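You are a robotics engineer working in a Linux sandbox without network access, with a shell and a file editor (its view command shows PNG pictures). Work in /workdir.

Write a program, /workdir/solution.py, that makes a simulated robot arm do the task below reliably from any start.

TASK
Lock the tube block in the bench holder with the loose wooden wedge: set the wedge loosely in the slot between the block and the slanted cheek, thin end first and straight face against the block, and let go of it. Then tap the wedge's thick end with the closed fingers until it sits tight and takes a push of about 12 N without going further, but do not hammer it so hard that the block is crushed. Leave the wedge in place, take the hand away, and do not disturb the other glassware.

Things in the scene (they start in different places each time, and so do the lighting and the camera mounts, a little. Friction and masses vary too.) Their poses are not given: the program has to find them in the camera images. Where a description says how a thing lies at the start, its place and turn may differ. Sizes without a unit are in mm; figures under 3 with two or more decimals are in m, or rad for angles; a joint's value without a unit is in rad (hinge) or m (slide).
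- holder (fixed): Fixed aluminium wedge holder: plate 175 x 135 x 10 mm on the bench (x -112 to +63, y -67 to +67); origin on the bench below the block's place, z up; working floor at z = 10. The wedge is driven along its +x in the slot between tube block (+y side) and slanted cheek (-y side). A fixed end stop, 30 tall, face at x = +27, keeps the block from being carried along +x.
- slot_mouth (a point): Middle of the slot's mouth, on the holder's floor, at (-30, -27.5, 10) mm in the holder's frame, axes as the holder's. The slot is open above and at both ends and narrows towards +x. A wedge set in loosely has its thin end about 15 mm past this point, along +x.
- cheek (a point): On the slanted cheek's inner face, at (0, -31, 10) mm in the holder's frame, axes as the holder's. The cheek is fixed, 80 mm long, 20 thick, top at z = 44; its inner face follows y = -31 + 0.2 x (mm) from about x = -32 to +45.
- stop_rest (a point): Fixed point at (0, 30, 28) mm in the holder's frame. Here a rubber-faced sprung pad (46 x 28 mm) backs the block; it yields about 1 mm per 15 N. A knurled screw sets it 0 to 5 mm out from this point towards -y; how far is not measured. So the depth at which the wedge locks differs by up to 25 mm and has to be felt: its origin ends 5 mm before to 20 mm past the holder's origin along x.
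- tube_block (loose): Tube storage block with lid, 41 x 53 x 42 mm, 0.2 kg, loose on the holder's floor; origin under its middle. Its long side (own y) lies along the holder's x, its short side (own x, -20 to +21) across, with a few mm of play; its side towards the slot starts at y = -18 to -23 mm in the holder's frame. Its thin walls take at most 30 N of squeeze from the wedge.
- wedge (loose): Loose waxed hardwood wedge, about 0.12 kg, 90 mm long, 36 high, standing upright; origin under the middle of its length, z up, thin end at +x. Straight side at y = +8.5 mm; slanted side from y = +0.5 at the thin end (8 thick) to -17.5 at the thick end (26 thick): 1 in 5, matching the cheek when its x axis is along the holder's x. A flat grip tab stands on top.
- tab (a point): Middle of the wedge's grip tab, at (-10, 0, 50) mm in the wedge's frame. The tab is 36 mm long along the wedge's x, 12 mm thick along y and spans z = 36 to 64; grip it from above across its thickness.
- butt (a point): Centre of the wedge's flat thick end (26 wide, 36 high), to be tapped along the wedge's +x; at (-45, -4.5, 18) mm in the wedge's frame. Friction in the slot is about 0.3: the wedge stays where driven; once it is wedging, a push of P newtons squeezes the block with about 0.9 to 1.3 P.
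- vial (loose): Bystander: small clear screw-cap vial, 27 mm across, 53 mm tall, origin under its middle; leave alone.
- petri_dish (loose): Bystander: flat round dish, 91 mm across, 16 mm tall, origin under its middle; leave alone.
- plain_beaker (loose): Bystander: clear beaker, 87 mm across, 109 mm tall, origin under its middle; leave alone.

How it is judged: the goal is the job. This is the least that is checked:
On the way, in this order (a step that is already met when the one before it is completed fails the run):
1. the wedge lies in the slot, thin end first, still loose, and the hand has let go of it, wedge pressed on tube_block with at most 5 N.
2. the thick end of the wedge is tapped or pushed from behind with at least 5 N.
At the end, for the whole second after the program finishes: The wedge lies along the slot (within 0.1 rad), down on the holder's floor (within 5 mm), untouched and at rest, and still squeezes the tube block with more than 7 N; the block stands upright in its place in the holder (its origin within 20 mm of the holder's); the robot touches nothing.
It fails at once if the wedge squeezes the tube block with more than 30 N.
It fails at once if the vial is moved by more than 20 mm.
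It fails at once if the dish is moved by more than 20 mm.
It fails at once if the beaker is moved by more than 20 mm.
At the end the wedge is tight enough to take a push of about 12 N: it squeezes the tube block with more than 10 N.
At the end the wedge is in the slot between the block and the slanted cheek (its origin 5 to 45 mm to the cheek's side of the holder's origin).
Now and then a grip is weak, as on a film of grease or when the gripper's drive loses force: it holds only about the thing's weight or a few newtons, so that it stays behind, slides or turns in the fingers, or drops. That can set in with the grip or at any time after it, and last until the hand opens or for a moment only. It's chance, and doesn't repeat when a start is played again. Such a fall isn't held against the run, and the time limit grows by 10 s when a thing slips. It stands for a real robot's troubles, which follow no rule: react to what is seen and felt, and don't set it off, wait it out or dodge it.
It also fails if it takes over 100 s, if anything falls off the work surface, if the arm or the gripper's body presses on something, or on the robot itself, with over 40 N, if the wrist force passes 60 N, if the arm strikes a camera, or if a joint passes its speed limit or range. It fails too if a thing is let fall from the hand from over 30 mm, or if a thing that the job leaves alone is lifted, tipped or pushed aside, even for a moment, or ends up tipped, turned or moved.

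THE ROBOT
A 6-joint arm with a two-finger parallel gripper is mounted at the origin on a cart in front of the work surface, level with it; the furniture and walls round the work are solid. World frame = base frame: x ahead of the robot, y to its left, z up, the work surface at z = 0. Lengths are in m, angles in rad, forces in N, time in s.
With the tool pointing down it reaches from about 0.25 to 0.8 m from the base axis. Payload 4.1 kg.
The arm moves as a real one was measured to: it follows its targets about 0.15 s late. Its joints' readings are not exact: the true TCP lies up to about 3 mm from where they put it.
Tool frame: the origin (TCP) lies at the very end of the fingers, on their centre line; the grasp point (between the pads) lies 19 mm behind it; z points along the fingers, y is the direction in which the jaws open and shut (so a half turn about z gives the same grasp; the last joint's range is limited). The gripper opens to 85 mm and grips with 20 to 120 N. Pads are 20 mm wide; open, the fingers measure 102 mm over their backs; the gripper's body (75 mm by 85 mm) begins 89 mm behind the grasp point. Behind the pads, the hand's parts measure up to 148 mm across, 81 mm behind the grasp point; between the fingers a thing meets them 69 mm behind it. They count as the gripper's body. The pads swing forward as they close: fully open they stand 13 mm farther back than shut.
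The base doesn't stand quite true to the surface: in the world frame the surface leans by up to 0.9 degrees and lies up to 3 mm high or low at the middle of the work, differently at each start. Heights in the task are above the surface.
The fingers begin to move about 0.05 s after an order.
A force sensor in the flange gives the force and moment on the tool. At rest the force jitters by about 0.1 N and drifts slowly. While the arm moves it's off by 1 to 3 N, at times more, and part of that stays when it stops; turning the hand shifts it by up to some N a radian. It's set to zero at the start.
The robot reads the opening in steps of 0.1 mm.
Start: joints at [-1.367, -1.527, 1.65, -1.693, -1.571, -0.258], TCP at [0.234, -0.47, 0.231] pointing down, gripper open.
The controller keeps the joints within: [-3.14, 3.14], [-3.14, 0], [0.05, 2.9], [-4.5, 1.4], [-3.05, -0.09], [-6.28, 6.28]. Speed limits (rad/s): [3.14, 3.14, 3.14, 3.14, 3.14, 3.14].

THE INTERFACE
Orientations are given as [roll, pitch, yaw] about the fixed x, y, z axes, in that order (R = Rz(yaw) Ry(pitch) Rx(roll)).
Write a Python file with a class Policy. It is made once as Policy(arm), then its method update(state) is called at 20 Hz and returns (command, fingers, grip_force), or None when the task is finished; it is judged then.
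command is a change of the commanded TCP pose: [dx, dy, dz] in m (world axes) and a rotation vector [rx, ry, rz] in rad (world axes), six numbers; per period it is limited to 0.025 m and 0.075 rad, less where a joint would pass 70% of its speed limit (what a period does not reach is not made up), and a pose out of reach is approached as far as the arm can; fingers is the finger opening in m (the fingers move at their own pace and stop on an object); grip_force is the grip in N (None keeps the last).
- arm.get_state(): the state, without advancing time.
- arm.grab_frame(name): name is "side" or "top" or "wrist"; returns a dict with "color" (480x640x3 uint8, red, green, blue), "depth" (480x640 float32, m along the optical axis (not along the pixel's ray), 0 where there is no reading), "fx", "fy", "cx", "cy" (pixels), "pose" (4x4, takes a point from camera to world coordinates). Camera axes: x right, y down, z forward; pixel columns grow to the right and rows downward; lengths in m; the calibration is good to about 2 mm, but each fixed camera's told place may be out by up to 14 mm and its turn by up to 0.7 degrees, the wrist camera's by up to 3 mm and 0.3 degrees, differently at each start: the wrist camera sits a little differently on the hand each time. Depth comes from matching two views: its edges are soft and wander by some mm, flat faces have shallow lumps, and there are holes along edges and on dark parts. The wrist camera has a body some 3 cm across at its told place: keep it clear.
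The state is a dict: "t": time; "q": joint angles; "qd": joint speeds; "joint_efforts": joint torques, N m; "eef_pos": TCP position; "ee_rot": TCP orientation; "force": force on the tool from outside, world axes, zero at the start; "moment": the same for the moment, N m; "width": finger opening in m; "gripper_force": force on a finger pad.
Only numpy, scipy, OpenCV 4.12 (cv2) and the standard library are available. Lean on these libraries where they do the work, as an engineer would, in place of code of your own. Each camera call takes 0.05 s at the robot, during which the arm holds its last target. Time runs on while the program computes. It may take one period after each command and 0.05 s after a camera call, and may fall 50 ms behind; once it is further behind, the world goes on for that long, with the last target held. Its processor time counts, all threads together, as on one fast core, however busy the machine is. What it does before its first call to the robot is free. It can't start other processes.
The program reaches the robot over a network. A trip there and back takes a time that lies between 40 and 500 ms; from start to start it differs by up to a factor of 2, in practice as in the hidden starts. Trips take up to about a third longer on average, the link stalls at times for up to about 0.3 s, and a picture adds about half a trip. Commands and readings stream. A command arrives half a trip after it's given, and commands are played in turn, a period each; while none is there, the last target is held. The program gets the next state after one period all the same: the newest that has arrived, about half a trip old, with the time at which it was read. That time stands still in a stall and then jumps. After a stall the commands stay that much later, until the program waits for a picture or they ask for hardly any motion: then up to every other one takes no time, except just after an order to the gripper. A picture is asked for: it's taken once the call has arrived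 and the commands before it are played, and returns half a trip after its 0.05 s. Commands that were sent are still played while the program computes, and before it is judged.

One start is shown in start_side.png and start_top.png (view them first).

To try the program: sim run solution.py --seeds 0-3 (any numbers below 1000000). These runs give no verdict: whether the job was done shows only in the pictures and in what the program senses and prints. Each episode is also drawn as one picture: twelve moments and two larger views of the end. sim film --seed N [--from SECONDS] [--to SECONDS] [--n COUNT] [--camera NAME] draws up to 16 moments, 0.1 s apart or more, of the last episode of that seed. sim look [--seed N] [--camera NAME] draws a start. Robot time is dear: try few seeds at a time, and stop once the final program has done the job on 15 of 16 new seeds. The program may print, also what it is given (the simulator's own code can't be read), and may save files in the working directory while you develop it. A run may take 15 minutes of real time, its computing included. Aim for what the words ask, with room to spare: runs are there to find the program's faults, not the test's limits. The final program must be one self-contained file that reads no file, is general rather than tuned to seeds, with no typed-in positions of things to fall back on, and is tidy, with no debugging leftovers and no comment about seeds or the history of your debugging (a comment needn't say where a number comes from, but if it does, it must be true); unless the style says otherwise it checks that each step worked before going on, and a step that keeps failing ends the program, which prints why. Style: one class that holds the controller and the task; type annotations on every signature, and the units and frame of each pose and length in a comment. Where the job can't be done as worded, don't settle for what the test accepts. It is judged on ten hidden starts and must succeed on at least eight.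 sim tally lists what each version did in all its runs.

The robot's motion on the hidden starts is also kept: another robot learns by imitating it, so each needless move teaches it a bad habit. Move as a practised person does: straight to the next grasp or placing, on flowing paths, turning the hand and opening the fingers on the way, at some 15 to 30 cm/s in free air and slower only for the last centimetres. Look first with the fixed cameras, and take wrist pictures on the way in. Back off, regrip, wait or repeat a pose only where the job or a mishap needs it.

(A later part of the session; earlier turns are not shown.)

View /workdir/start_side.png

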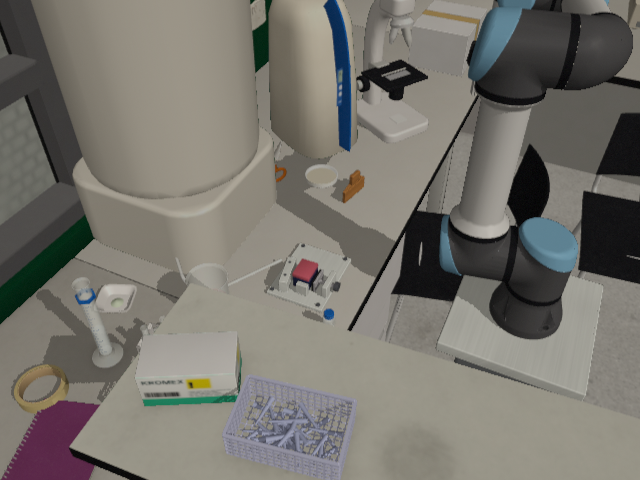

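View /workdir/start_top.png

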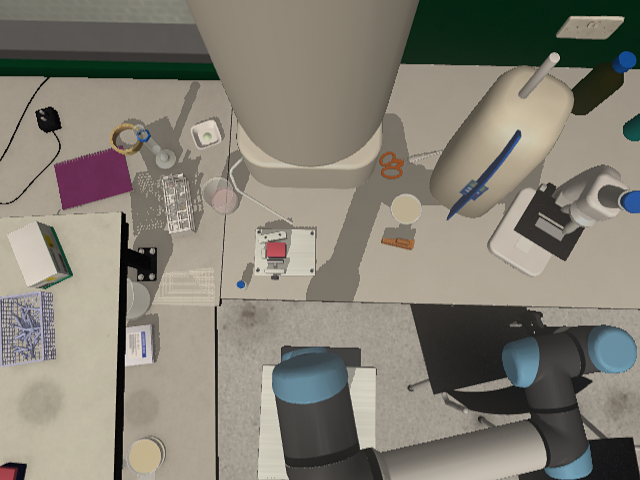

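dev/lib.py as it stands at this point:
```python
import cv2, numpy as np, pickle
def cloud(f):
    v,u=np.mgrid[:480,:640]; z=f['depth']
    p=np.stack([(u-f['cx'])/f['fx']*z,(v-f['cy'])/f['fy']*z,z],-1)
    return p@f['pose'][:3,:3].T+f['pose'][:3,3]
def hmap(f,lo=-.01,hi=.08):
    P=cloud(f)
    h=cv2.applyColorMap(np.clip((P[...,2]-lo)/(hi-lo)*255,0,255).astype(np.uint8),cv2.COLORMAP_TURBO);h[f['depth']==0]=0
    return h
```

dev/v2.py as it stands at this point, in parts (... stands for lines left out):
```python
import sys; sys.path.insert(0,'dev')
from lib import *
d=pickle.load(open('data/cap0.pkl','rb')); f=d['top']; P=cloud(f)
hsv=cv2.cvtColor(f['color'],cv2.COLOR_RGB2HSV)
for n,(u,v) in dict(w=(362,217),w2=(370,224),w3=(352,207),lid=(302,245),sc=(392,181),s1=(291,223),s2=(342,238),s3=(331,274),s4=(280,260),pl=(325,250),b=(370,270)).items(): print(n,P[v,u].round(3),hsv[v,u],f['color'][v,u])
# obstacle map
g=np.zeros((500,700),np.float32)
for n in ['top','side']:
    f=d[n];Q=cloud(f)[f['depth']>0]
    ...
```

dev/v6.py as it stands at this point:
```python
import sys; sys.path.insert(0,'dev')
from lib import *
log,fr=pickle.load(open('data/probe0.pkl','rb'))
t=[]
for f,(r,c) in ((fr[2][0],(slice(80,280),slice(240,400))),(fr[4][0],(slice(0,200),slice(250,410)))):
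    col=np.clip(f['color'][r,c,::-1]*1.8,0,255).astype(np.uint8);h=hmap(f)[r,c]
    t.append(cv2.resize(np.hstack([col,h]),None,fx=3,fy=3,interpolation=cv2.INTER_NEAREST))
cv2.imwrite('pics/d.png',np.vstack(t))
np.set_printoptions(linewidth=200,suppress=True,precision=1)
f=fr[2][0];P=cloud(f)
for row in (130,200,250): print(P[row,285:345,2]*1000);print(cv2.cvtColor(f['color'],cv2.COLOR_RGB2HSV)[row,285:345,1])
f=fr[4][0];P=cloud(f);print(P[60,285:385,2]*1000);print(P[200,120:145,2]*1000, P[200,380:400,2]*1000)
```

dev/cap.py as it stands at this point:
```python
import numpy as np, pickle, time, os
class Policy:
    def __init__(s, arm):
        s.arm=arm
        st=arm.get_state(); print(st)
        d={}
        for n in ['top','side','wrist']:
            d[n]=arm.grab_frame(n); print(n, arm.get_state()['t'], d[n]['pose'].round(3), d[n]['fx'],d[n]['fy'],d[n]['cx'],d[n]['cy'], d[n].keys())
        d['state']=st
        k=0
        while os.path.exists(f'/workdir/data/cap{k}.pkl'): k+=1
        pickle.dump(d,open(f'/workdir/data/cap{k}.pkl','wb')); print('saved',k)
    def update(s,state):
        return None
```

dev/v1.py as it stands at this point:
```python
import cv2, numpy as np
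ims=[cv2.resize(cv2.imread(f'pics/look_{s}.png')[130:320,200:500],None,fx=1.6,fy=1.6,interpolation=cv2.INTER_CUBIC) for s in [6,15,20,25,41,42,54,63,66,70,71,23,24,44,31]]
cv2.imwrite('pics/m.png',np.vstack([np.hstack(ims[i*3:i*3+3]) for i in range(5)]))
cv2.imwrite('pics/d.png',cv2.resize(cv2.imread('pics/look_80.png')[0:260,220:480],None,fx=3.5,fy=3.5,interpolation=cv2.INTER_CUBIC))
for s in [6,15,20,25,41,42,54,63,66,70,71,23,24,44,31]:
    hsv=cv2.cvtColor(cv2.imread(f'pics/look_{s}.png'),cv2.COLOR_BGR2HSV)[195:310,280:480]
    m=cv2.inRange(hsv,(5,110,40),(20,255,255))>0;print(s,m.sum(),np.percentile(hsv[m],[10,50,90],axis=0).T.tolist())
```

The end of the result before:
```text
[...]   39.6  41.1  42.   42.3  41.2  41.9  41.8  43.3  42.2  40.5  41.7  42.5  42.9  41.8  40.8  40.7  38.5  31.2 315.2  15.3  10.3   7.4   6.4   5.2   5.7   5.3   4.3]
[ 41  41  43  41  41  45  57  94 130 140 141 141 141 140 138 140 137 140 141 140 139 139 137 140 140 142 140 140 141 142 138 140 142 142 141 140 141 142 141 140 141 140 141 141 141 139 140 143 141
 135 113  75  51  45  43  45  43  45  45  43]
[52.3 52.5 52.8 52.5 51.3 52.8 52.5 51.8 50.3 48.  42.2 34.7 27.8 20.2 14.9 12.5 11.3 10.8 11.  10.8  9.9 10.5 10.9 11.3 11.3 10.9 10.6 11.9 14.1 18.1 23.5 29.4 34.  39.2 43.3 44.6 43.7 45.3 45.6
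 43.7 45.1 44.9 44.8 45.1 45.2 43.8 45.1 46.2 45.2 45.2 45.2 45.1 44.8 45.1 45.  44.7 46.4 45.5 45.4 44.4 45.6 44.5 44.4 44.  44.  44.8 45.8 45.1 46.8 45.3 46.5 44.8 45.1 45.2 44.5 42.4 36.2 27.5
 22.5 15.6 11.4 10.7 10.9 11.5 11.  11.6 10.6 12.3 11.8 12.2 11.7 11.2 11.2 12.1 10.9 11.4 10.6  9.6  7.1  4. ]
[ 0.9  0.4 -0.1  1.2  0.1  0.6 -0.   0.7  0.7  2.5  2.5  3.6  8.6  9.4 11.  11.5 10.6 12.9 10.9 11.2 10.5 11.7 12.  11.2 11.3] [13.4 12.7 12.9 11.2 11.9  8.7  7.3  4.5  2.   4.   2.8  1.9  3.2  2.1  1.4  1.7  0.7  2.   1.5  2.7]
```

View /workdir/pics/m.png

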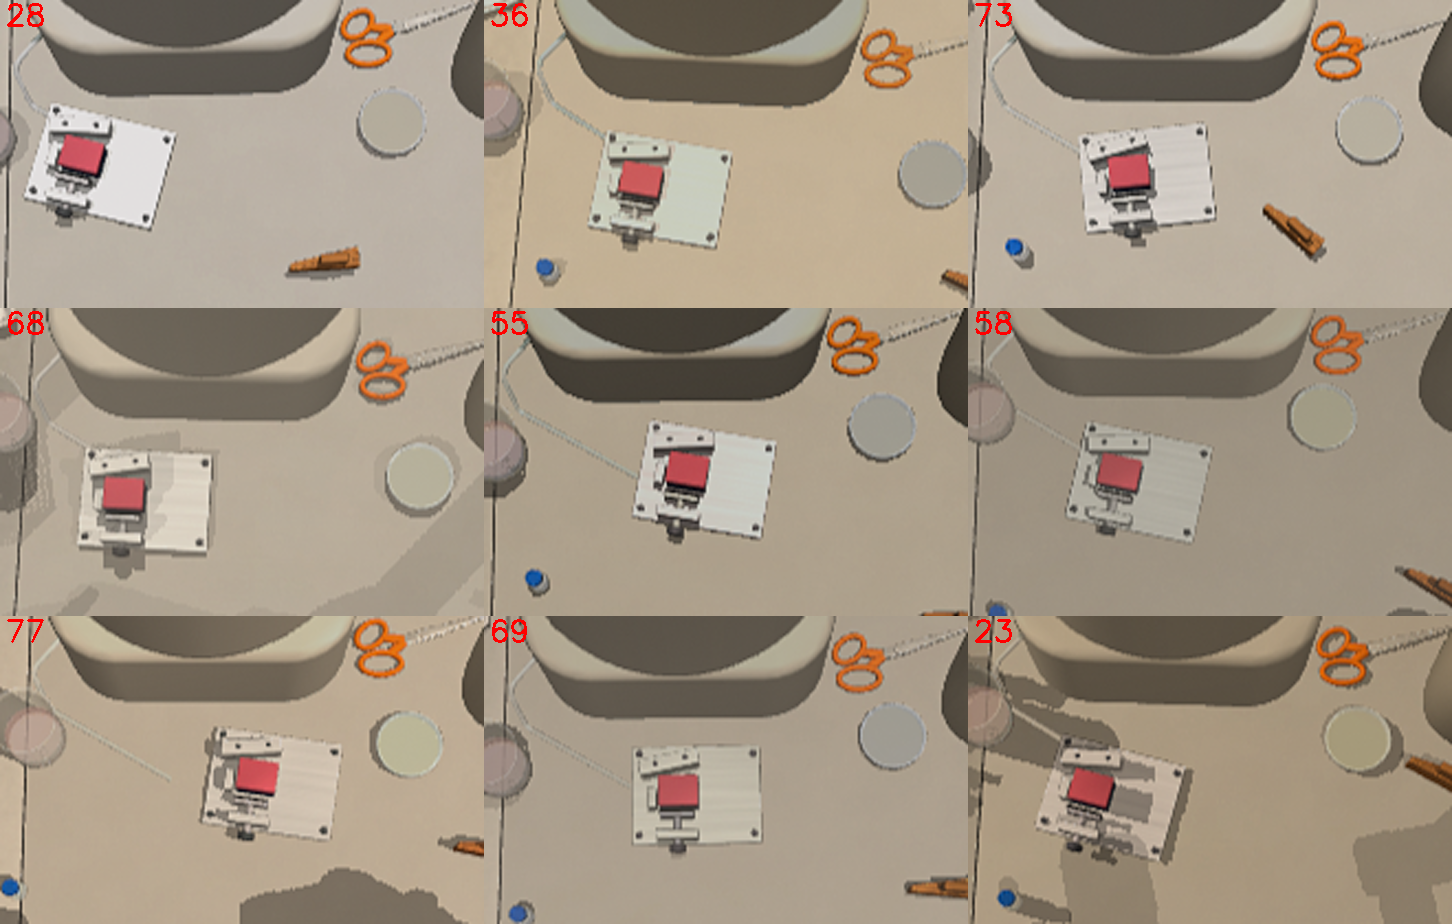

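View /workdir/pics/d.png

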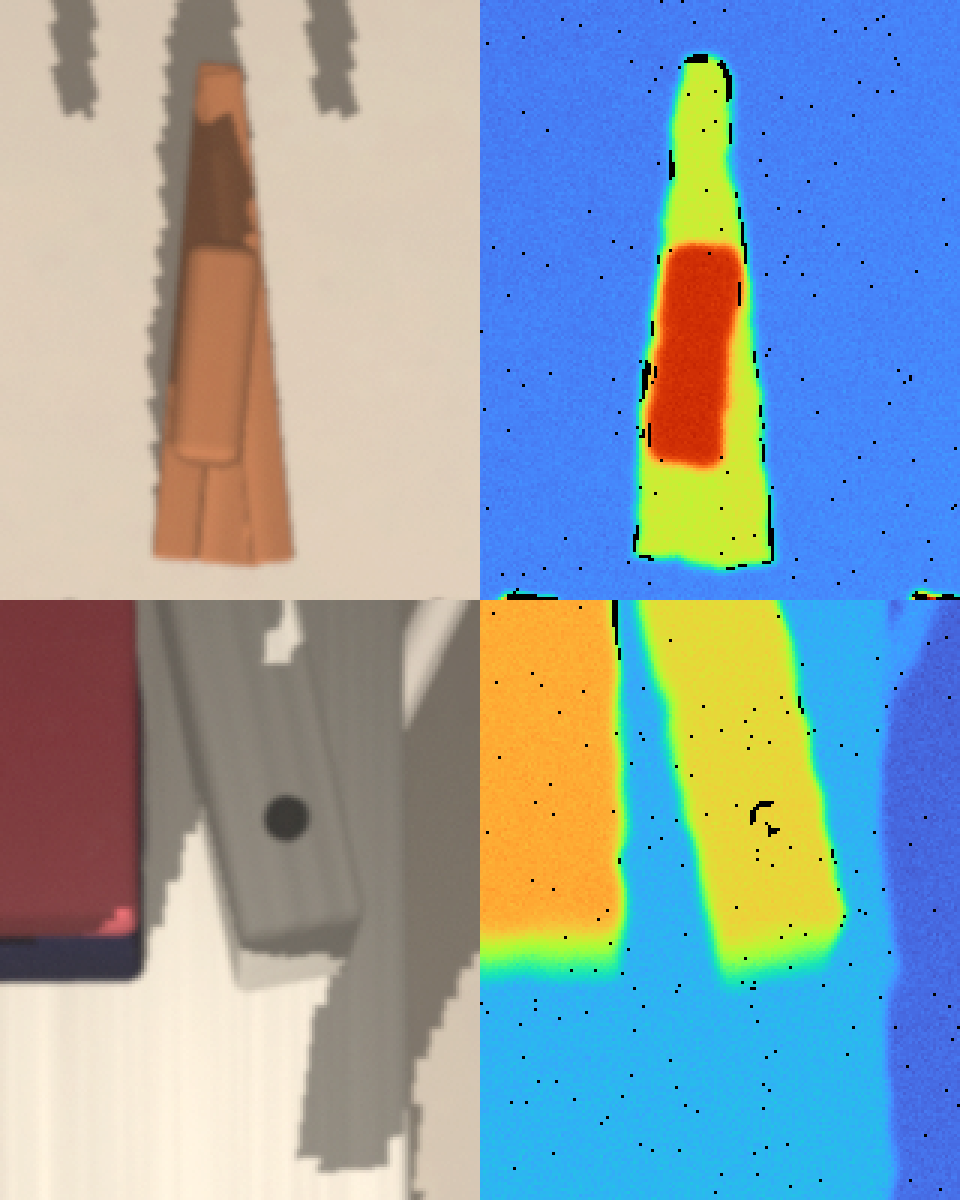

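```bash
cd /workdir; cat > solution.py <<'E'
"""Lock the tube block in its holder with the wooden wedge.

The top camera finds the wedge, the holder and what stands round them; the wrist camera refines
each on the way in. The wedge is carried by its tab, set loosely in the slot and let go. The closed
fingers then slide it up to the block and tap it home, each tap's depth set by the force of the last.

Lengths are in m, angles in rad, forces in N and times in s. A pose is a 4x4 matrix that takes points
from a thing's own frame to the frame named in its comment. The hand works with its x axis, the
camera's side, towards the wedge's thin end, so that the camera sees both the thin end and the slot.
"""
from collections.abc import Callable, Generator, Sequence
from itertools import product
from typing import Any

import cv2
import numpy as np
from scipy.interpolate import BSpline
from scipy.ndimage import gaussian_filter, map_coordinates, uniform_filter1d
from scipy.optimize import least_squares
from scipy.spatial import ConvexHull, cKDTree
from scipy.spatial.transform import Rotation

Array = np.ndarray
Frame = dict[str, Any]
Steps = Generator[Array, None, Any]  # yields one TCP target pose (world) per period

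PERIOD = 0.05  # s

# Wedge: m, wedge frame.
TAPER = 0.2  # slope of the slanted face and of the cheek
TIP = np.array([0.045, 0.0045, 0.0])  # middle of the thin end's lower edge
BUTT = np.array([-0.045, -0.0045, 0.018])
TAB = np.array([-0.010, 0.0, 0.050])
STRAIGHT_Y = 0.0085
WEDGE_PARTS = (  # corners of the body and of the tab
    np.array([(x, y, z) for x in (-0.045, 0.045) for y in (STRAIGHT_Y, TAPER * x - 0.0085) for z in (0, 0.036)]),
    np.array(list(product((-0.028, 0.008), (-0.006, 0.006), (0.036, 0.064)))),
)
WEDGE_FACES = tuple(np.unique(ConvexHull(part).equations.round(9), axis=0) for part in WEDGE_PARTS)

# Holder: m, holder frame. A box is (middle x, middle y, length, width, turn in rad, top z).
FLOOR = 0.010
PLATE = (-0.0245, 0.0, 0.175, 0.135, 0.0, FLOOR)
CHEEK = (0.0085, -0.0395, 0.080, 0.020, np.arctan(TAPER), 0.044)
BLOCK = (0.0, 0.0, 0.053, 0.041, 0.0, 0.052)
BRACKET = (0.0, 0.064, 0.060, 0.012, 0.0, 0.046)
ON_CHEEK_Y = -0.0225  # the wedge's origin lies at y = ON_CHEEK_Y + TAPER * x when it touches the cheek
VIEW_X = -0.097  # x of the wedge's origin: for the look at the slot,
LOOSE_X = -0.060  # when set in loosely,
FREE_X = -0.016  # up to where it cannot bind,
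DEEPEST_X = 0.032  # and beyond which it cannot lock

# Hand: balls (x, y, z, radius) that fill the fingers, linkage, body, wrist and camera; m, tool frame.
HAND_BALLS = np.array(
    [(0, side * y, z, r) for side in (-1, 1)
     for y, z, r in ((0.014, -0.012, 0.012), (0.022, -0.045, 0.018), (0.036, -0.075, 0.020), (0.046, -0.100, 0.021))]
    + [(0, 0, z, 0.046) for z in np.arange(-0.14, -0.36, -0.04)] + [(0.07, 0, -0.19, 0.022)])
WEDGE_BALLS = np.array([(-0.032, -0.003, 0.012, 0.014), (0, 0, 0.012, 0.012), (0.035, 0.003, 0.012, 0.012)])  # wedge frame
PAD_HALF = 0.011  # m, half a pad's width along tool x
LEAN = np.radians(18)  # the hand's usual lean back from upright, about the jaws' axis
LEANS = np.radians([-6, 2, 10, 18, 26, 34, 42])
ROOM = 0.030  # m, clearance sought between the hand and its surroundings
OPEN = 0.032  # m, finger opening round the tab
GRIP = 25.0  # N
CARRY_HEIGHT = 0.030  # m, the wedge's underside above the bench

SPEED = 0.28  # m/s in free air
ACCELERATION = 0.8  # m/s^2
TURN_RADIUS = 0.2  # m of path that a turn of 1 rad counts as

PUSH_RATE = 3000.0  # N/m, upper estimate of how the push grows with depth once the wedge binds
SNUG_PUSH = 5.0  # N, ends the sliding stroke
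PROOF_PUSH = 12.0  # N, what the locked wedge has to take
TIGHT_PUSH = 15.0  # N, ends the tapping: a squeeze of 13 to 20 N, well inside 10 to 30 N
TAP_BACK = 0.005  # m, how far the fingers draw back between taps
TRIES = 5


class Policy:
    """Controller and task. The task is a generator of TCP targets that update() steps through."""

    def __init__(self, arm: Any) -> None:
        self.arm = arm
        self.holder_relief = self._holder_relief()
        self.state = arm.get_state()
        self.target = self._tcp()  # commanded TCP pose, world
        self.opening = self.state["width"]  # m, commanded
        self.tool_in_camera: Array | None = None
        self.wedge = np.eye(4)  # pose, world
        self.holder = np.eye(4)  # pose, world
        self.holder_seen_close = False
        self.block_side = 0.0  # m, y of the block's side towards the slot, holder frame
        self.surroundings = cKDTree(np.zeros((1, 3)))  # m, world as the top camera has it
        self.top_offset = np.zeros(3)  # m, world: from the top camera's places to the wrist camera's
        self.top_wedge = np.zeros(3)  # m, origins as the top camera has them
        self.top_holder = np.zeros(3)
        self.jaw_offset = 0.0  # m, tool y at which the wrist camera sees the middle of the jaws
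        self.steps = self._task()

    def update(self, state: dict[str, Any]) -> tuple[Array, float, float] | None:
        self.state = state
        try:
            target = next(self.steps)
        except StopIteration:
            return None
        except RuntimeError as failure:
            print(f"Gave up: {failure}")
            return None
        turn = Rotation.from_matrix(target[:3, :3] @ self.target[:3, :3].T).as_rotvec()
        command = np.r_[target[:3, 3] - self.target[:3, 3], turn]
        self.target = target
        return command, self.opening, GRIP

    # ---------------------------------------------------------------- task

    def _task(self) -> Steps:
        self._survey()
        lean = yield from self._approach_wedge()
        for _ in range(TRIES):
            if (yield from self._pick(lean)) and (yield from self._carry()):
                yield from self._set_in_slot()
                if self._look_at_wedge() and self._in_slot(LOOSE_X - 0.008, FREE_X):
                    break
                print("The wedge does not lie in the slot; taking it again.")
            lean = yield from self._find_wedge_again()
        else:
            raise RuntimeError(f"the wedge was not in the slot after {TRIES} tries")
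        yield from self._drive_wedge()

    def _approach_wedge(self) -> Steps:
        """Go to where the wrist camera sees the wedge, and look. Returns the lean (rad) to grasp with."""
        lean = self._choose_lean()
        yield from self._go_to_view(lean)
        if not self._look_at_wedge():
            raise RuntimeError("the wrist camera does not find the wedge")
        self._anchor_surroundings(self.wedge[:3, 3] - self.top_wedge)
        return lean

    def _go_to_view(self, lean: float) -> Steps:
        """Move to a little above and behind the grasp, by the route with most room."""
        start = self.target[:3, 3]
        view = self.wedge @ self._grasp(lean) @ self._pose((-0.02, 0, -0.07))  # TCP pose, world
        left = self.wedge[:3, 1]
        routes = []
        for aside, bow in product((0, -0.02, 0.02, -0.04, 0.04), (0, -0.08, 0.08)):  # m, along the wedge's y
            end = view[:3, 3] + aside * left
            middle = (start + end) / 2 + bow * left
            middle[2] = max(start[2], end[2])
            routes.append((abs(aside) * 2 + abs(bow) / 2, [start, middle, end]))
        self.opening = OPEN
        yield from self._move(self._roomiest(routes, view, HAND_BALLS), view)

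    def _pick(self, lean: float) -> Steps:
        """Close on the tab. Returns whether it is between the pads."""
        grasp = self.wedge @ self._grasp(lean)  # TCP pose, world
        above = self._apply(grasp, (0, 0, -0.04))
        yield from self._move([above, grasp[:3, 3]], grasp, end_speed=0.05, turn_by=0.6)
        self.opening = 0.0
        yield from self._wait(lambda: self.state["gripper_force"] > GRIP / 2 or self.state["width"] < 0.008, 1.2)
        if not self._holding():
            print("The fingers missed the tab.")
        return self._holding()

    def _carry(self) -> Steps:
        """Carry the wedge to just behind the slot and look at both. Returns whether it is still held."""
        in_hand = np.linalg.inv(self.target) @ self.wedge  # wedge pose, tool frame
        view = self.holder @ self._in_line(VIEW_X, 0.003, CARRY_HEIGHT - FLOOR) @ np.linalg.inv(in_hand)
        end = view[:3, 3]
        raised = self.target[:3, 3].copy()
        raised[2] = max(raised[2] + 0.015, raised[2] - self.wedge[2, 3] + self.holder[2, 3] + CARRY_HEIGHT)
        across = np.cross((0, 0, 1), end - raised)
        routes = []
        for bow in (0, -0.1, 0.1, -0.2, 0.2, -0.35, 0.35, -0.6, 0.6):  # share of the distance
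            bends = [raised + share * (end - raised) + bow * across for share in (0.25, 0.7)]
            onward = raised + (bends[0] - raised) * min(0.5, 0.03 / np.linalg.norm(bends[0] - raised))
            routes.append((abs(bow) * np.linalg.norm(across), [self.target[:3, 3], raised, onward, *bends, end]))
        wedge_balls = np.c_[self._apply(in_hand, WEDGE_BALLS[:, :3]), WEDGE_BALLS[:, 3]]
        route = self._roomiest(routes, view, np.vstack([HAND_BALLS, wedge_balls]))
        if (yield from self._move(route, view, stop=lambda: not self._holding())):
            frame = self._grab("wrist")
            hand = frame["pose"] @ self.tool_in_camera  # TCP pose at the picture, world
            wedge = self._find_wedge(frame, hand @ in_hand)
            if wedge is not None:
                self.wedge = self.target @ np.linalg.inv(hand) @ wedge
                tab = self._apply(np.linalg.inv(hand) @ wedge, TAB)  # tool frame
                if self._holding() and np.linalg.norm(tab) < 0.025:
                    self.jaw_offset = tab[1]
                    self._refine_holder(frame)
                    return True
        else:
            self.wedge = self._tcp() @ in_hand
        print("The wedge slipped from the fingers.")
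        return False

    def _set_in_slot(self) -> Steps:
        """Slide the thin end in midway between block and cheek, set the wedge down, let go and draw back."""
        hand_on_wedge = np.linalg.inv(self.wedge) @ self.target  # TCP pose, wedge frame
        play = self.block_side - STRAIGHT_Y - (ON_CHEEK_Y + TAPER * LOOSE_X)  # m
        gap = np.clip(play / 2, 0.0015, 0.004)  # m, from the cheek
        wedges = [self.holder @ self._in_line(x, gap, height)
                  for x, height in ((VIEW_X + 0.010, 0.010), (LOOSE_X - 0.015, 0.007), (LOOSE_X, 0.004), (LOOSE_X, 0.0005))]
        hands = [wedge @ hand_on_wedge for wedge in wedges]
        yield from self._move([hand[:3, 3] for hand in hands], hands[-1], speed=0.10, end_speed=0.02, turn_by=0.35)
        self.wedge = wedges[-1]
        yield from self._wait(lambda: False, 0.1)
        self.opening = OPEN - 0.006
        if not (yield from self._wait(lambda: self.state["width"] > 0.016, 2.0)):
            raise RuntimeError("the fingers do not open")
        behind = self._apply(self.wedge, (BUTT[0] - 0.016, 0, TAB[2]))  # world
        yield from self._move([behind], self.target, speed=0.15)
        self.opening = 0.0
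        yield self.target

    def _find_wedge_again(self) -> Steps:
        """After a mishap, let go, rise and find the wedge. Returns the lean (rad) to grasp with."""
        self.opening = OPEN
        yield from self._wait(lambda: self.state["width"] > 0.02, 1.0)
        raise RuntimeError("lost")

    def _drive_wedge(self) -> Steps:
        """Slide the wedge until it binds, tap it tight, prove it and take the hand away."""
        ahead = self.holder[:3, 0]
        hand = self._tapping_hand()  # TCP pose, world, with the fingertips on the butt of a wedge at x = 0
        line = self.holder[:3, :3] @ (1, TAPER, 0)  # world travel of the butt per m of the wedge's x

        def hand_at(x: float) -> Array:
            """TCP pose (world) that drives the wedge's origin to x (m, holder frame)."""
            return self._pose(x * line) @ hand

        def reached() -> float:
            """The x (m, holder frame) that the measured TCP stands for."""
            return (self.state["eef_pos"] - hand[:3, 3]) @ ahead

        start = self._apply(np.linalg.inv(self.holder), self.wedge[:3, 3])[0]
        route = [hand_at(x)[:3, 3] for x in (start - 0.012, start - 0.002, FREE_X)]
        yield from self._move(route, hand, speed=0.07, turn_by=0.3, onward_speed=0.03)

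        # The target never leads the last reading by more than a safe push, however late that reading is.
        depth, sliding = FREE_X, []
        while depth < DEEPEST_X:
            if not sliding or reached() < FREE_X + 0.003:
                sliding.append(-self.state["force"] @ ahead)
            push = -self.state["force"] @ ahead - np.median(sliding)
            if push > SNUG_PUSH and reached() > FREE_X:
                break
            limit = max(reached(), FREE_X - 0.002) + (PROOF_PUSH + 3 - max(push, 0)) / PUSH_RATE
            depth += np.clip((limit - depth) / 2, 0, 0.025 * PERIOD)
            yield hand_at(depth)

        def tap(x: float) -> Steps:
            """Tap to x (m, holder frame) from the drawn-back place. Returns the peak push and the deepest x."""
            readings = []
            begin = self.target[:3, 3]
            stroke = np.r_[np.linspace(0, np.pi, 5)[1:], np.pi, np.pi, np.linspace(np.pi, 0, 5)[1:]]
            rest = (begin - hand[:3, 3]) @ ahead
            for i, share in enumerate((1 - np.cos(stroke)) / 2):
                back = rest if i < len(stroke) / 2 else x - TAP_BACK
                yield hand_at(back + share * (x - back))
                readings.append((-self.state["force"] @ ahead, reached()))
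            for _ in range(round(1.5 / PERIOD)):
                if max(r[1] for r in readings[-8:] + readings[len(stroke) // 2:]) > x - TAP_BACK / 2 > reached() + 0.001:
                    break
                yield self.target
                readings.append((-self.state["force"] @ ahead, reached()))
            pushes, places = np.array(readings).T
            lowest = np.argmin(places[:len(stroke)])
            clear = places < x - TAP_BACK / 2
            return pushes[lowest:].max() - np.median(pushes[clear]), places[lowest:].max()

        yield from self._move([hand_at(depth - TAP_BACK)[:3, 3]], hand, speed=0.05)
        while True:
            depth += np.clip(0.8 * (TIGHT_PUSH + 1.5 - push) / PUSH_RATE, 0.0005, 0.0018)
            if depth > DEEPEST_X:
                raise RuntimeError("the wedge does not bind in the slot")
            push, seat = yield from tap(depth)
            print(f"tap {depth:.4f} {seat:.4f} {push:.1f}")
            if push >= TIGHT_PUSH:
                push, place = yield from tap(depth - 0.0001)
                print(f"proof {depth:.4f} {place:.4f} {push:.1f}")
                if push >= PROOF_PUSH and place < seat + 0.0002:
                    break

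        back = hand_at(depth - 0.015)[:3, 3]
        yield from self._move([back, back - 0.08 * hand[:3, 2]], hand)
        if not (self._look_at_wedge(self.holder @ self._in_line(seat, 0, 0)) and self._in_slot(FREE_X, DEEPEST_X)):
            raise RuntimeError("the wedge took the push but is not seen lying true in the slot")
        print(f"Locked: the wedge took {push:.1f} N without going further.")

    def _holding(self) -> bool:
        return 0.009 < self.state["width"] < 0.018

    def _in_slot(self, nearest: float, farthest: float) -> bool:
        """Whether the wedge stands along the slot with its origin between two x (m, holder frame)."""
        wedge = np.linalg.inv(self.holder) @ self.wedge  # pose, holder frame
        x, _, z = wedge[:3, 3]
        gap = self._apply(wedge, TIP)[1] - TIP[1] - (ON_CHEEK_Y + TAPER * x)  # m, thin end to cheek
        turn = Rotation.from_matrix(wedge[:3, :3]).magnitude()
        return nearest < x < farthest and -0.003 < gap < 0.011 and abs(z - FLOOR) < 0.004 and turn < 0.12

    # ---------------------------------------------------------------- planning

    def _in_line(self, x: float, gap: float, height: float) -> Array:
        """Pose (holder frame) of a wedge along the slot at x, a gap off the cheek and a height off the floor (m)."""
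        return self._pose((x, ON_CHEEK_Y + TAPER * x + gap, FLOOR + height))

    def _grasp(self, lean: float) -> Array:
        """TCP pose (wedge frame) with the pads on the tab and their lower corners clear of the wedge's body."""
        height = 0.0405 + PAD_HALF * abs(np.sin(lean))
        return self._pose((TAB[0] + 0.010 * np.tan(lean), 0, height), (np.pi, -lean, 0))

    def _choose_lean(self) -> float:
        """The lean (rad) that leaves the hand most room both at the wedge and at the slot."""
        def cost(lean: float) -> float:
            grasp = self._grasp(lean)
            hands = [self.wedge @ grasp, self.wedge @ grasp @ self._pose((0, 0, -0.04)),
                     self.holder @ self._in_line(VIEW_X, 0, 0) @ grasp, self.holder @ self._in_line(LOOSE_X, 0, 0) @ grasp]
            return self._crowding(np.array(hands), HAND_BALLS) + 0.1 * abs(lean - LEAN)
        return min(LEANS, key=cost)

    def _tapping_hand(self) -> Array:
        """TCP pose (world) with the closed fingertips' edge on the butt of a wedge at holder x = 0."""
        butt = self.holder @ self._in_line(0, 0, 0) @ self._pose(BUTT + (0, 0, 0.002))
        held = Rotation.from_matrix(self.holder[:3, :3].T @ self.target[:3, :3])

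        def hand(lean: float, roll: float) -> Array:
            return (butt @ self._pose(angles=(roll, 0, 0)) @ self._pose(angles=(np.pi, -lean, 0))
                    @ self._pose((-PAD_HALF, -self.jaw_offset, 0)))

        def cost(angles: tuple[float, float]) -> float:
            pose = hand(*angles)
            hands = [self._pose(x * self.holder[:3, :3] @ (1, TAPER, 0)) @ pose for x in (LOOSE_X - 0.012, -0.025, 0.02)]
            turn = held.inv() * Rotation.from_matrix(self.holder[:3, :3].T @ pose[:3, :3])
            return self._crowding(np.array(hands), HAND_BALLS[HAND_BALLS[:, 2] < -0.06]) + 0.3 * turn.magnitude()
        return hand(*min(product(LEANS[LEANS > 0.1], np.radians([0, -4, 4, -8, 8])), key=cost))

    def _crowding(self, hands: Array, balls: Array) -> float:
        """How far balls (m, tool frame) at the TCP poses (world) lack room: 0 with ROOM to spare, about 1 on touching."""
        centres = np.einsum("pij,bj->pbi", hands[:, :3, :3], balls[:, :3]) + hands[:, None, :3, 3]
        distance, _ = self.surroundings.query(centres - self.top_offset, distance_upper_bound=ROOM + balls[:, 3].max())
        lack = np.maximum(1 - (distance - balls[:, 3]) / ROOM, 0).max(axis=1)
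        return float(np.sqrt(np.mean(lack ** 4)))

    def _roomiest(self, routes: list[tuple[float, list[Array]]], goal: Array, balls: Array) -> list[Array]:
        """Of routes given as (detour in m, points from the TCP on, world), the best one's points after the first."""
        def cost(route: tuple[float, list[Array]]) -> float:
            return self._crowding(self._path(route[1], goal, 1.0, 20), balls) + 0.3 * route[0]
        return min(routes, key=cost)[1][1:]

    def _anchor_surroundings(self, offset: Array) -> None:
        """Shift what only the top camera has seen by its error (m, world), as the wrist camera last found it."""
        self.top_offset = offset
        if not self.holder_seen_close:
            self.holder[:3, 3] = self.top_holder + offset

    # ---------------------------------------------------------------- motion

    def _path(self, points: Sequence[Array], goal: Array, turn_by: float, count: int) -> Array:
        """Evenly spaced TCP poses (world) on a spline steered by points (m, world).

        The hand turns from its present attitude to the goal pose's within the share turn_by of the way.
        """
        degree = min(2, len(points) - 1)
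        knots = np.r_[[0] * degree, np.linspace(0, 1, len(points) - degree + 1), [1] * degree]
        curve = BSpline(knots, np.array(points), degree)
        fine = np.linspace(0, 1, 400)
        length = np.r_[0, np.cumsum(np.linalg.norm(np.diff(curve(fine), axis=0), axis=1) + 1e-9)]
        share = np.linspace(0, 1, count)
        turn = Rotation.from_matrix(goal[:3, :3] @ self.target[:3, :3].T).as_rotvec()
        poses = np.tile(np.eye(4), (count, 1, 1))
        poses[:, :3, 3] = curve(np.interp(share * length[-1], length, fine))
        poses[:, :3, :3] = Rotation.from_rotvec(np.outer(np.minimum(share / turn_by, 1), turn)).as_matrix() @ self.target[:3, :3]
        return poses

    def _move(self, points: Sequence[Array], goal: Array, speed: float = SPEED, end_speed: float = SPEED,
              onward_speed: float = 0.0, turn_by: float = 1.0, stop: Callable[[], bool] | None = None) -> Steps:
        """Follow a spline through to the last of the points (m, world), ending in the goal pose's attitude.

        The last centimetres slow to end_speed; the move hands over at onward_speed (m/s). If stop() comes
        true, the hand brakes on its path. Returns whether it got to the end.
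        """
        poses = self._path([self.target[:3, 3], *points], goal, turn_by, 200)
        shifts = np.diff(poses[:, :3, 3], axis=0)
        attitudes = Rotation.from_matrix(poses[:, :3, :3])
        turns = (attitudes[1:] * attitudes[:-1].inv()).as_rotvec()
        lengths = np.maximum(np.linalg.norm(shifts, axis=1), TURN_RADIUS * np.linalg.norm(turns, axis=1)) + 1e-9
        along = np.r_[0, np.cumsum(lengths)]
        curvature = np.r_[0, np.linalg.norm(np.diff(shifts / lengths[:, None], axis=0), axis=1) / lengths[1:], 0]
        speeds = np.minimum(speed, end_speed + 4 * (along[-1] - along))
        speeds = np.minimum(speeds, np.sqrt(1.5 * ACCELERATION / (uniform_filter1d(curvature, 5) + 1e-6)))
        speeds[[0, -1]] = 0, onward_speed
        speeds = np.sqrt((speeds ** 2 + 2 * ACCELERATION * np.abs(along - along[:, None])).min(axis=1))
        times = np.r_[0, np.cumsum(2 * lengths / (speeds[1:] + speeds[:-1]))]
        ticks = np.interp(np.linspace(0, times[-1], int(times[-1] / PERIOD) + 2), times, np.arange(len(poses)))

        def pose_at(tick: float) -> Array:
            index, part = divmod(min(np.interp(tick, np.arange(len(ticks)), ticks), len(shifts) - 1e-9), 1)
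            pose = poses[int(index)].copy()
            pose[:3, 3] += part * shifts[int(index)]
            pose[:3, :3] = Rotation.from_rotvec(part * turns[int(index)]).as_matrix() @ pose[:3, :3]
            return pose

        for tick in range(1, len(ticks)):
            yield pose_at(tick)
            if stop and stop():
                for extra in (0.8, 1.4, 1.8, 2.0):
                    yield pose_at(tick + extra)
                return False
        return True

    def _wait(self, done: Callable[[], bool], limit: float) -> Steps:
        """Hold the target until done() or for the limit (s). Returns done()."""
        for _ in range(round(limit / PERIOD)):
            yield self.target
            if done():
                return True
        return False

    def _tcp(self) -> Array:
        """Measured TCP pose, world."""
        return self._pose(self.state["eef_pos"], self.state["ee_rot"])

    # ---------------------------------------------------------------- perception

    def _grab(self, camera: str) -> Frame:
        """Take a picture, with its depth holes filled, its colours as HSV and its pixels as points (m, world)."""
        frame = dict(self.arm.grab_frame(camera))
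        depth = frame["depth"]
        frame["depth"] = np.where(depth > 0, depth, cv2.medianBlur(cv2.dilate(depth, np.ones((3, 3))), 3))
        frame["hsv"] = cv2.cvtColor(frame["color"], cv2.COLOR_RGB2HSV)
        rays = np.ones((*depth.shape, 3), np.float32)
        rays[..., 0] = (np.arange(depth.shape[1]) - frame["cx"]) / frame["fx"]
        rays[..., 1] = (np.arange(depth.shape[0])[:, None] - frame["cy"]) / frame["fy"]
        frame["points"] = cv2.transform(rays * frame["depth"][..., None], frame["pose"][:3])
        if camera == "wrist" and self.tool_in_camera is None:
            self.tool_in_camera = np.linalg.inv(frame["pose"]) @ self.target
        return frame

    def _grab_levelled(self, camera: str) -> Frame:
        """Take a fixed camera's picture, with its pose corrected so that the bench lies at z = 0."""
        frame = self._grab(camera)
        points = frame["points"][::4, ::4].reshape(-1, 3)
        bench = self._plane(points[self._within_reach(points) & (np.abs(points[:, 2]) < 0.04)], 0.004)
        level = self._pose((*bench[:2, 3], 0)) @ np.linalg.inv(bench)
        frame["pose"] = level @ frame["pose"]
        frame["points"] = cv2.transform(frame["points"], level[:3])
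        return frame

    def _survey(self) -> None:
        """Find the wedge, the holder and their surroundings with the top camera."""
        for _ in range(3):
            frame = self._grab_levelled("top")
            wedge, holder = self._find_wedge(frame), self._find_holder(frame)
            if wedge is not None and holder is not None:
                break
        else:
            raise RuntimeError(f"the top camera does not find the {'wedge' if wedge is None else 'holder'}")
        self.wedge, self.holder = wedge, holder
        self.top_wedge, self.top_holder = wedge[:3, 3].copy(), holder[:3, 3].copy()
        points = frame["points"][frame["depth"] > 0]
        points = points[(points[:, 2] > 0.025) & (points[:, 2] < 0.5) & (points[:, 0] > self.target[0, 3] + 0.12)]
        on_wedge = (np.abs(self._apply(np.linalg.inv(wedge), points)) < (0.058, 0.030, 0.075)).all(axis=1)
        self.surroundings = cKDTree(points[~on_wedge], balanced_tree=False, compact_nodes=False)

    def _look_at_wedge(self, expected: Array | None = None) -> bool:
        """Update the wedge's pose from a wrist picture, starting from the expected pose (world)."""
        wedge = self._find_wedge(self._grab("wrist"), self.wedge if expected is None else expected)
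        if wedge is not None:
            self.wedge = wedge
        return wedge is not None

    def _find_wedge(self, frame: Frame, expected: Array | None = None) -> Array | None:
        """The wedge's pose (world): the best fit of its shape to a wood-coloured patch, if any fits."""
        best, best_score = None, 0.6
        for patch in self._patches(frame, cv2.inRange(frame["hsv"], (6, 100, 20), (16, 255, 255)), 3e-4, 7e-3):
            points = frame["points"][patch > 0]
            if np.percentile(points[:, 2], 90) < 0.012:
                continue
            outline, surface = self._wedge_evidence(frame, patch)
            middle = np.median(surface, axis=0)
            guesses = []
            if expected is not None and np.linalg.norm(middle - self._apply(expected, TAB)) < 0.08:
                guesses.append(expected)
            guesses += self._resting_poses(points)
            for guess in guesses:
                pose, score = self._fit_wedge(frame, outline, surface, guess)
                if score > best_score:
                    best, best_score = pose, score
                if guess is expected and score > 0.8:
                    return pose
        return best

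    def _resting_poses(self, points: Array) -> list[Array]:
        """Poses (world) in which the wedge could rest so as to show these points (m, world)."""
        top = np.percentile(points[:, 2], 97)
        middle = np.median(points, axis=0)
        axis = np.linalg.eigh(np.cov(points[:, :2].T))[1][:, 1]
        yaws = np.arctan2(axis[1], axis[0]) + np.array([0, np.pi])
        upright = [self._pose((*middle[:2], max(top - 0.064, 0)), (0, 0, yaw)) @ self._pose((0.008, 0, 0)) for yaw in yaws]
        return upright

    def _wedge_evidence(self, frame: Frame, patch: Array) -> tuple[Array, Array]:
        """A patch's outline where nothing hides it (pixels) and points on its surface (m, world)."""
        depth = frame["depth"]
        close = np.median(depth[patch > 0]) < 0.6
        core = cv2.erode(patch, np.ones((7, 7) if close else (2, 2))) > 0
        surface = frame["points"][(core if core.sum() > 20 else patch > 0) & (depth > 0)]
        outline = np.vstack(cv2.findContours(patch, cv2.RETR_EXTERNAL, cv2.CHAIN_APPROX_NONE)[0])[:, 0]
        outline = outline[((outline > 0) & (outline < np.array(patch.shape[::-1]) - 1)).all(axis=1)]
        if close:
            beside = np.where((cv2.dilate(patch, np.ones((9, 9))) > 0) | (depth == 0), 9, depth).astype(np.float32)
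            beside = cv2.erode(beside, np.ones((15, 15)))
            own = cv2.erode(np.where(core & (depth > 0), depth, 9).astype(np.float32), np.ones((15, 15)))
            u, v = outline.T
            outline = outline[(beside[v, u] > own[v, u] - 0.003) | (own[v, u] == 9)]
        return outline[::len(outline) // 150 + 1].astype(float), surface[::len(surface) // 150 + 1].astype(float)

    def _fit_wedge(self, frame: Frame, outline: Array, surface: Array, guess: Array) -> tuple[Array, float]:
        """Fit the wedge's pose (world) to an outline (pixels) and surface points (m, world); also the share that fit."""
        to_camera = np.linalg.inv(frame["pose"])
        distance = self._apply(to_camera, surface)[:, 2].mean()  # m
        depth_noise = 0.0005 + 0.005 * distance ** 2  # m
        focal, centre = np.array([frame["fx"], frame["fy"]]), np.array([frame["cx"], frame["cy"]])
        pivot = guess @ self._pose((0, 0, 0.036))

        def posed(change: Array) -> Array:
            return pivot @ self._pose(change[:3], change[3:]) @ self._pose((0, 0, -0.036))

        def errors(change: Array) -> Array:
            pose = posed(change)
            off_outline, off_surface = [], []
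            local = (surface - pose[:3, 3]) @ pose[:3, :3]
            for corners, faces in zip(WEDGE_PARTS, WEDGE_FACES):
                seen = self._apply(to_camera @ pose, corners)
                pixels = seen[:, :2] / seen[:, 2:] * focal + centre
                hull = pixels[cv2.convexHull(pixels.astype(np.float32), returnPoints=False)[:, 0]]
                normals = (np.roll(hull, -1, axis=0) - hull) @ [[0, -1], [1, 0]]
                normals /= np.linalg.norm(normals, axis=1, keepdims=True)
                off_outline.append((outline @ normals.T - (hull * normals).sum(axis=1)).max(axis=1))
                off_surface.append((local @ faces[:, :3].T + faces[:, 3]).max(axis=1))
            return np.r_[np.minimum(*off_outline) + 0.3, np.minimum(*off_surface) / depth_noise]

        hold = np.array([0, 0, 0, 1, 0.3, 0]) * (20 if distance < 0.6 else 2000)  # 1/rad, keeps the guess's tilt
        change = np.zeros(6)
        for loss in ("soft_l1", "cauchy"):
            change = least_squares(lambda c: np.r_[errors(c), hold * c], change, loss=loss,
                                   x_scale=[0.001] * 3 + [0.03] * 3, max_nfev=15, ftol=1e-3).x
        error = np.abs(errors(change))
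        return posed(change), float(np.mean(1 / (1 + (error / 2) ** 2)))

    def _find_holder(self, frame: Frame) -> Array | None:
        """The holder's rough pose (world): where its relief matches the heights round a red lid."""
        best, best_error = None, 0.006  # m, mean error of height
        for patch in self._patches(frame, self._red(frame), 1e-3, 5e-3):
            lid = np.median(frame["points"][patch > 0], axis=0)
            points = frame["points"][::2, ::2].reshape(-1, 3) - (*lid[:2], 0)
            points = points[(np.abs(points) < (0.14, 0.14, 0.07)).all(axis=1)].astype(float)

            def errors(place: Array) -> Array:
                local = (points[:, :2] - place[:2]) @ self._pose(angles=(0, 0, place[2]))[:2, :2]
                return map_coordinates(self.holder_relief, local.T / 0.002 + 100, order=1) - points[:, 2]

            yaw = min(np.radians(np.arange(-180, 180, 10)), key=lambda a: np.abs(errors(np.array([0, 0, a]))).mean())
            fit = least_squares(errors, [0, 0, yaw], loss="soft_l1", f_scale=0.004, x_scale=[1, 1, 15], ftol=1e-4)
            if np.abs(fit.fun).mean() < best_error:
                best, best_error = self._pose((*(lid[:2] + fit.x[:2]), 0), (0, 0, fit.x[2])), np.abs(fit.fun).mean()
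        return best

    def _holder_relief(self) -> Array:
        """The holder's heights (m) as a distant camera blurs them, on a 2 mm grid centred on its origin."""
        grid = (np.moveaxis(np.mgrid[:201, :201], 0, -1) - 100) * 0.002
        heights = [box[5] * (self._outside(box, grid) < 0) for box in (PLATE, CHEEK, BLOCK, BRACKET)]
        return gaussian_filter(np.max(heights, axis=0), 2)

    def _refine_holder(self, frame: Frame) -> None:
        """Fit the holder's floor and the edges of its plate and cheek to a wrist picture; measure the block's side."""
        local = self._apply(np.linalg.inv(self.holder), frame["points"][::5, ::5].reshape(-1, 3))
        on_floor = (self._outside(PLATE, local[:, :2]) < -0.012) & (np.abs(local[:, 2] - FLOOR) < 0.016)
        if on_floor.sum() < 200:
            raise RuntimeError("the wrist camera does not find the holder")
        floor = self._plane(local[on_floor], 0.001)  # pose, holder frame
        holder = self.holder @ floor @ self._pose((-floor[0, 3], -floor[1, 3], -FLOOR))
        local = cv2.transform(frame["points"], np.linalg.inv(holder)[:3])  # m, holder frame
        eye = self._apply(np.linalg.inv(holder), frame["pose"][:3, 3])
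        height = cv2.medianBlur(np.ascontiguousarray(local[..., 2]), 3)
        highest = cv2.dilate(height, np.ones((15, 15)))

        def at_level(points: Array, z: float) -> Array:
            """Where the lines of sight to points cross the level z; m, holder frame."""
            return (eye + (points - eye) * (z - eye[2]) / (points[:, 2:] - eye[2]))[:, :2]

        edges = []
        for box, drop in ((PLATE, 0.005), (CHEEK, 0.010)):  # m below the top at which a blurred edge is read
            above = (height > box[5] - drop).astype(np.uint8)
            rim = (above > cv2.erode(above, np.ones((3, 3)))) & (np.abs(highest - box[5]) < 0.004)
            edges.append(at_level(local[rim], box[5] - drop / 2))
        place = np.zeros(3)  # x, y (m) and turn (rad) of the holder from its rough pose

        def errors(place: Array, sets: list[Array]) -> list[Array]:
            turn = self._pose(angles=(0, 0, place[2]))[:2, :2]
            return [self._outside(box, (edge - place[:2]) @ turn) for box, edge in zip((PLATE, CHEEK), sets)]

        for gate in (0.020, 0.008, 0.0025):  # m
            near = [edge[np.abs(error) < gate] for edge, error in zip(edges, errors(place, edges))]
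            if min(map(len, near)) < 40:
                raise RuntimeError("the wrist camera does not find the holder's edges")
            place = least_squares(lambda p: np.concatenate(errors(p, near)), place, loss="soft_l1",
                                  f_scale=0.0007, x_scale=[1, 1, 15], ftol=1e-4).x
        correction = self._pose((*place[:2], 0), (0, 0, place[2]))
        self.holder, self.holder_seen_close = holder @ correction, True
        self._anchor_surroundings(self.holder[:3, 3] - self.top_holder)

        lid = (at_level(local[(self._red(frame) > 0) & (height > 0.03)], BLOCK[5]) - place[:2]) @ correction[:2, :2]
        lid = lid[(np.abs(lid - (-0.015, 0)) < (0.010, 0.035)).all(axis=1)]
        if len(lid) < 200:
            raise RuntimeError("the tube block is not in its place")
        self.block_side = np.percentile(lid[:, 1], 1) - 0.0005

    def _patches(self, frame: Frame, mask: Array, least: float, most: float) -> list[Array]:
        """The mask's patches that lie low, within reach and between two areas (m^2), the largest first."""
        _, labels, stats, _ = cv2.connectedComponentsWithStats(mask)
        patches = []
        for label in 1 + np.argsort(-stats[1:, cv2.CC_STAT_AREA]):
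            if stats[label, cv2.CC_STAT_AREA] < 40:
                break
            patch = labels == label
            middle = np.median(frame["points"][patch], axis=0)
            area = patch.sum() * (np.median(frame["depth"][patch]) / frame["fx"]) ** 2
            if least < area < most and self._within_reach(middle) and -0.02 < middle[2] < 0.13:
                patches.append(patch.astype(np.uint8))
        return patches

    @staticmethod
    def _red(frame: Frame) -> Array:
        return cv2.inRange(frame["hsv"], (170, 85, 25), (180, 255, 255)) | cv2.inRange(frame["hsv"], (0, 85, 25), (3, 255, 255))

    # ---------------------------------------------------------------- geometry

    @staticmethod
    def _pose(position: Sequence[float] = (0, 0, 0), angles: Sequence[float] = (0, 0, 0)) -> Array:
        """Pose from a position (m) and roll, pitch, yaw (rad), in the caller's frame."""
        pose = np.eye(4)
        pose[:3, :3] = Rotation.from_euler("xyz", angles).as_matrix()
        pose[:3, 3] = position
        return pose

    @staticmethod
    def _apply(pose: Array, points: Array | Sequence[float]) -> Array:
        """Points (m) taken from a pose's own frame to the frame it is given in."""
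        return np.asarray(points) @ pose[:3, :3].T + pose[:3, 3]

    @staticmethod
    def _within_reach(points: Array) -> Array:
        """Which points (m, world) lie ahead of the robot where the hand can work."""
        return (points[..., 0] > 0.25) & (np.hypot(points[..., 0], points[..., 1]) < 0.8)

    @staticmethod
    def _outside(box: Sequence[float], points: Array) -> Array:
        """How far (m) points (x, y in the holder frame) lie outside a box's outline; negative inside."""
        cos, sin = np.cos(box[4]), np.sin(box[4])
        local = (points - box[:2]) @ [[cos, -sin], [sin, cos]]
        return (np.abs(local) - np.array(box[2:4]) / 2).max(axis=-1)

    def _plane(self, points: Array, noise: float) -> Array:
        """Pose of the near-level plane that most points lie on, z along its normal; m, in the points' frame."""
        middle = np.median(points, axis=0)
        terms = np.c_[points[:, :2] - middle[:2], np.ones(len(points))]
        slope = np.array([0, 0, middle[2]])
        for gate in noise * np.array([5, 3, 2, 2]):
            near = np.abs(terms @ slope - points[:, 2]) < gate
            slope = np.linalg.lstsq(terms[near], points[near, 2], rcond=None)[0]
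        return self._pose((*middle[:2], slope[2]), (np.arctan(slope[1]), -np.arctan(slope[0]), 0))
E
cat > dev/off.py <<'E'
import sys,time; sys.path[:0]=['dev','.']
from lib import *
import solution as S
from scipy.spatial.transform import Rotation as R
np.set_printoptions(suppress=True,precision=4,linewidth=200)
class Arm:
    def get_state(s): return pickle.load(open('data/cap0.pkl','rb'))['state']
    def grab_frame(s,n): return s.f
def show(T): return 'None' if T is None else f"{(T[:3,3]*1000).round(1)} {R.from_matrix(T[:3,:3]).as_euler('xyz',degrees=True).round(1)}"
def draw(f,p,w=None,h=None):
    im=np.ascontiguousarray(np.clip(f['color'][...,::-1]*(200/np.percentile(f['color'],95)),0,255).astype(np.uint8));im=cv2.resize(im,None,fx=2,fy=2);C=np.linalg.inv(f['pose'])
    def poly(T,pts,col):
        q=p._apply(C@T,pts);q=(q[:,:2]/q[:,2:]*f['fx']+[f['cx']+.25,f['cy']+.25])*2
        cv2.polylines(im,[cv2.convexHull((q*16).astype(np.int32))],True,col,1,cv2.LINE_AA,4)
    if w is not None:
        for pt in S.WEDGE_PARTS: poly(w,pt,(0,255,0))
    if h is not None:
        for b in (S.PLATE,S.CHEEK,S.BLOCK,S.BRACKET):
            poly(h@p._pose((b[0],b[1],b[5]),(0,0,b[4])),np.array([(i*b[2]/2,j*b[3]/2,0) for i in(-1,1) for j in(-1,1)]),(255,0,0))
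    return im
if __name__=='__main__':
    a=Arm();p=S.Policy(a)
    o=p._fit_wedge
    def fw(*x):
        t=time.process_time();r=o(*x);print('   fit',show(r[0]),round(r[1],3),round(time.process_time()-t,3));return r
    p._fit_wedge=fw
    log,fr=pickle.load(open('data/probe0.pkl','rb'))
    for f in [pickle.load(open(f'data/cap{k}.pkl','rb'))['top'] for k in (0,1)]+[fr[0][0]]:
        a.f=f;t=time.process_time();p._survey();print(show(p.wedge),show(p.holder),time.process_time()-t);t=time.process_time();print(np.degrees(p._choose_lean()),time.process_time()-t)
    a.f=fr[1][0];t=time.process_time();p._look_at_wedge();print(show(p.wedge),time.process_time()-t);i1=draw(a.f,p,p.wedge)
    p._anchor_surroundings(p.wedge[:3,3]-p.top_wedge);h=p.holder.copy();print(show(h))
    for k in (3,4):
        p.holder=h.copy();a.f=fr[k][0];t=time.process_time();p._refine_holder(p._grab('wrist'));print(show(p.holder),p.block_side,time.process_time()-t)
    cv2.imwrite('pics/d.png',np.vstack([i1[100:600],draw(a.f,p,None,p.holder)[:650]]))
E
OMP_NUM_THREADS=1 python3 dev/off.py
```

View /workdir/pics/d.png

```text
   fit [ 603.9 -112.2   -5. ] [-0.  -0.  39.5] 0.974 0.013
   fit [ 598.3 -117.5   -2.1] [   0.     0.  -148.7] 0.886 0.015
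[ 603.9 -112.2   -5. ] [-0.  -0.  39.5] [513.5  61.9   0. ] [ 0.   0.  75.5] 0.07982860800000002
18.0 0.0011109310000000372
   fit [ 563.3 -330.9   -3.5] [-0.  -0.  43.7] 0.979 0.011
   fit [ 559.7 -334.2   -0.5] [   0.    0. -146.] 0.883 0.019
   fit [ 563.3 -330.9   -3.5] [-0.  -0.  43.7] 0.979 0.011
   fit [ 559.7 -334.2   -0.5] [   0.    0. -146.] 0.883 0.018
   fit [ 563.3 -330.9   -3.5] [-0.  -0.  43.7] 0.979 0.011
   fit [ 559.7 -334.2   -0.5] [   0.    0. -146.] 0.883 0.019
Traceback (most recent call last):
  File "/workdir/dev/off.py", line 29, in <module>
    a.f=f;t=time.process_time();p._survey();print(show(p.wedge),show(p.holder),time.process_time()-t);t=time.process_time();print(np.degrees(p._choose_lean()),time.process_time()-t)
                                ~~~~~~~~~^^
  File "/workdir/solution.py", line 456, in _survey
    raise RuntimeError(f"the top camera does not find the {'wedge' if wedge is None else 'holder'}")
RuntimeError: the top camera does not find the holder
```

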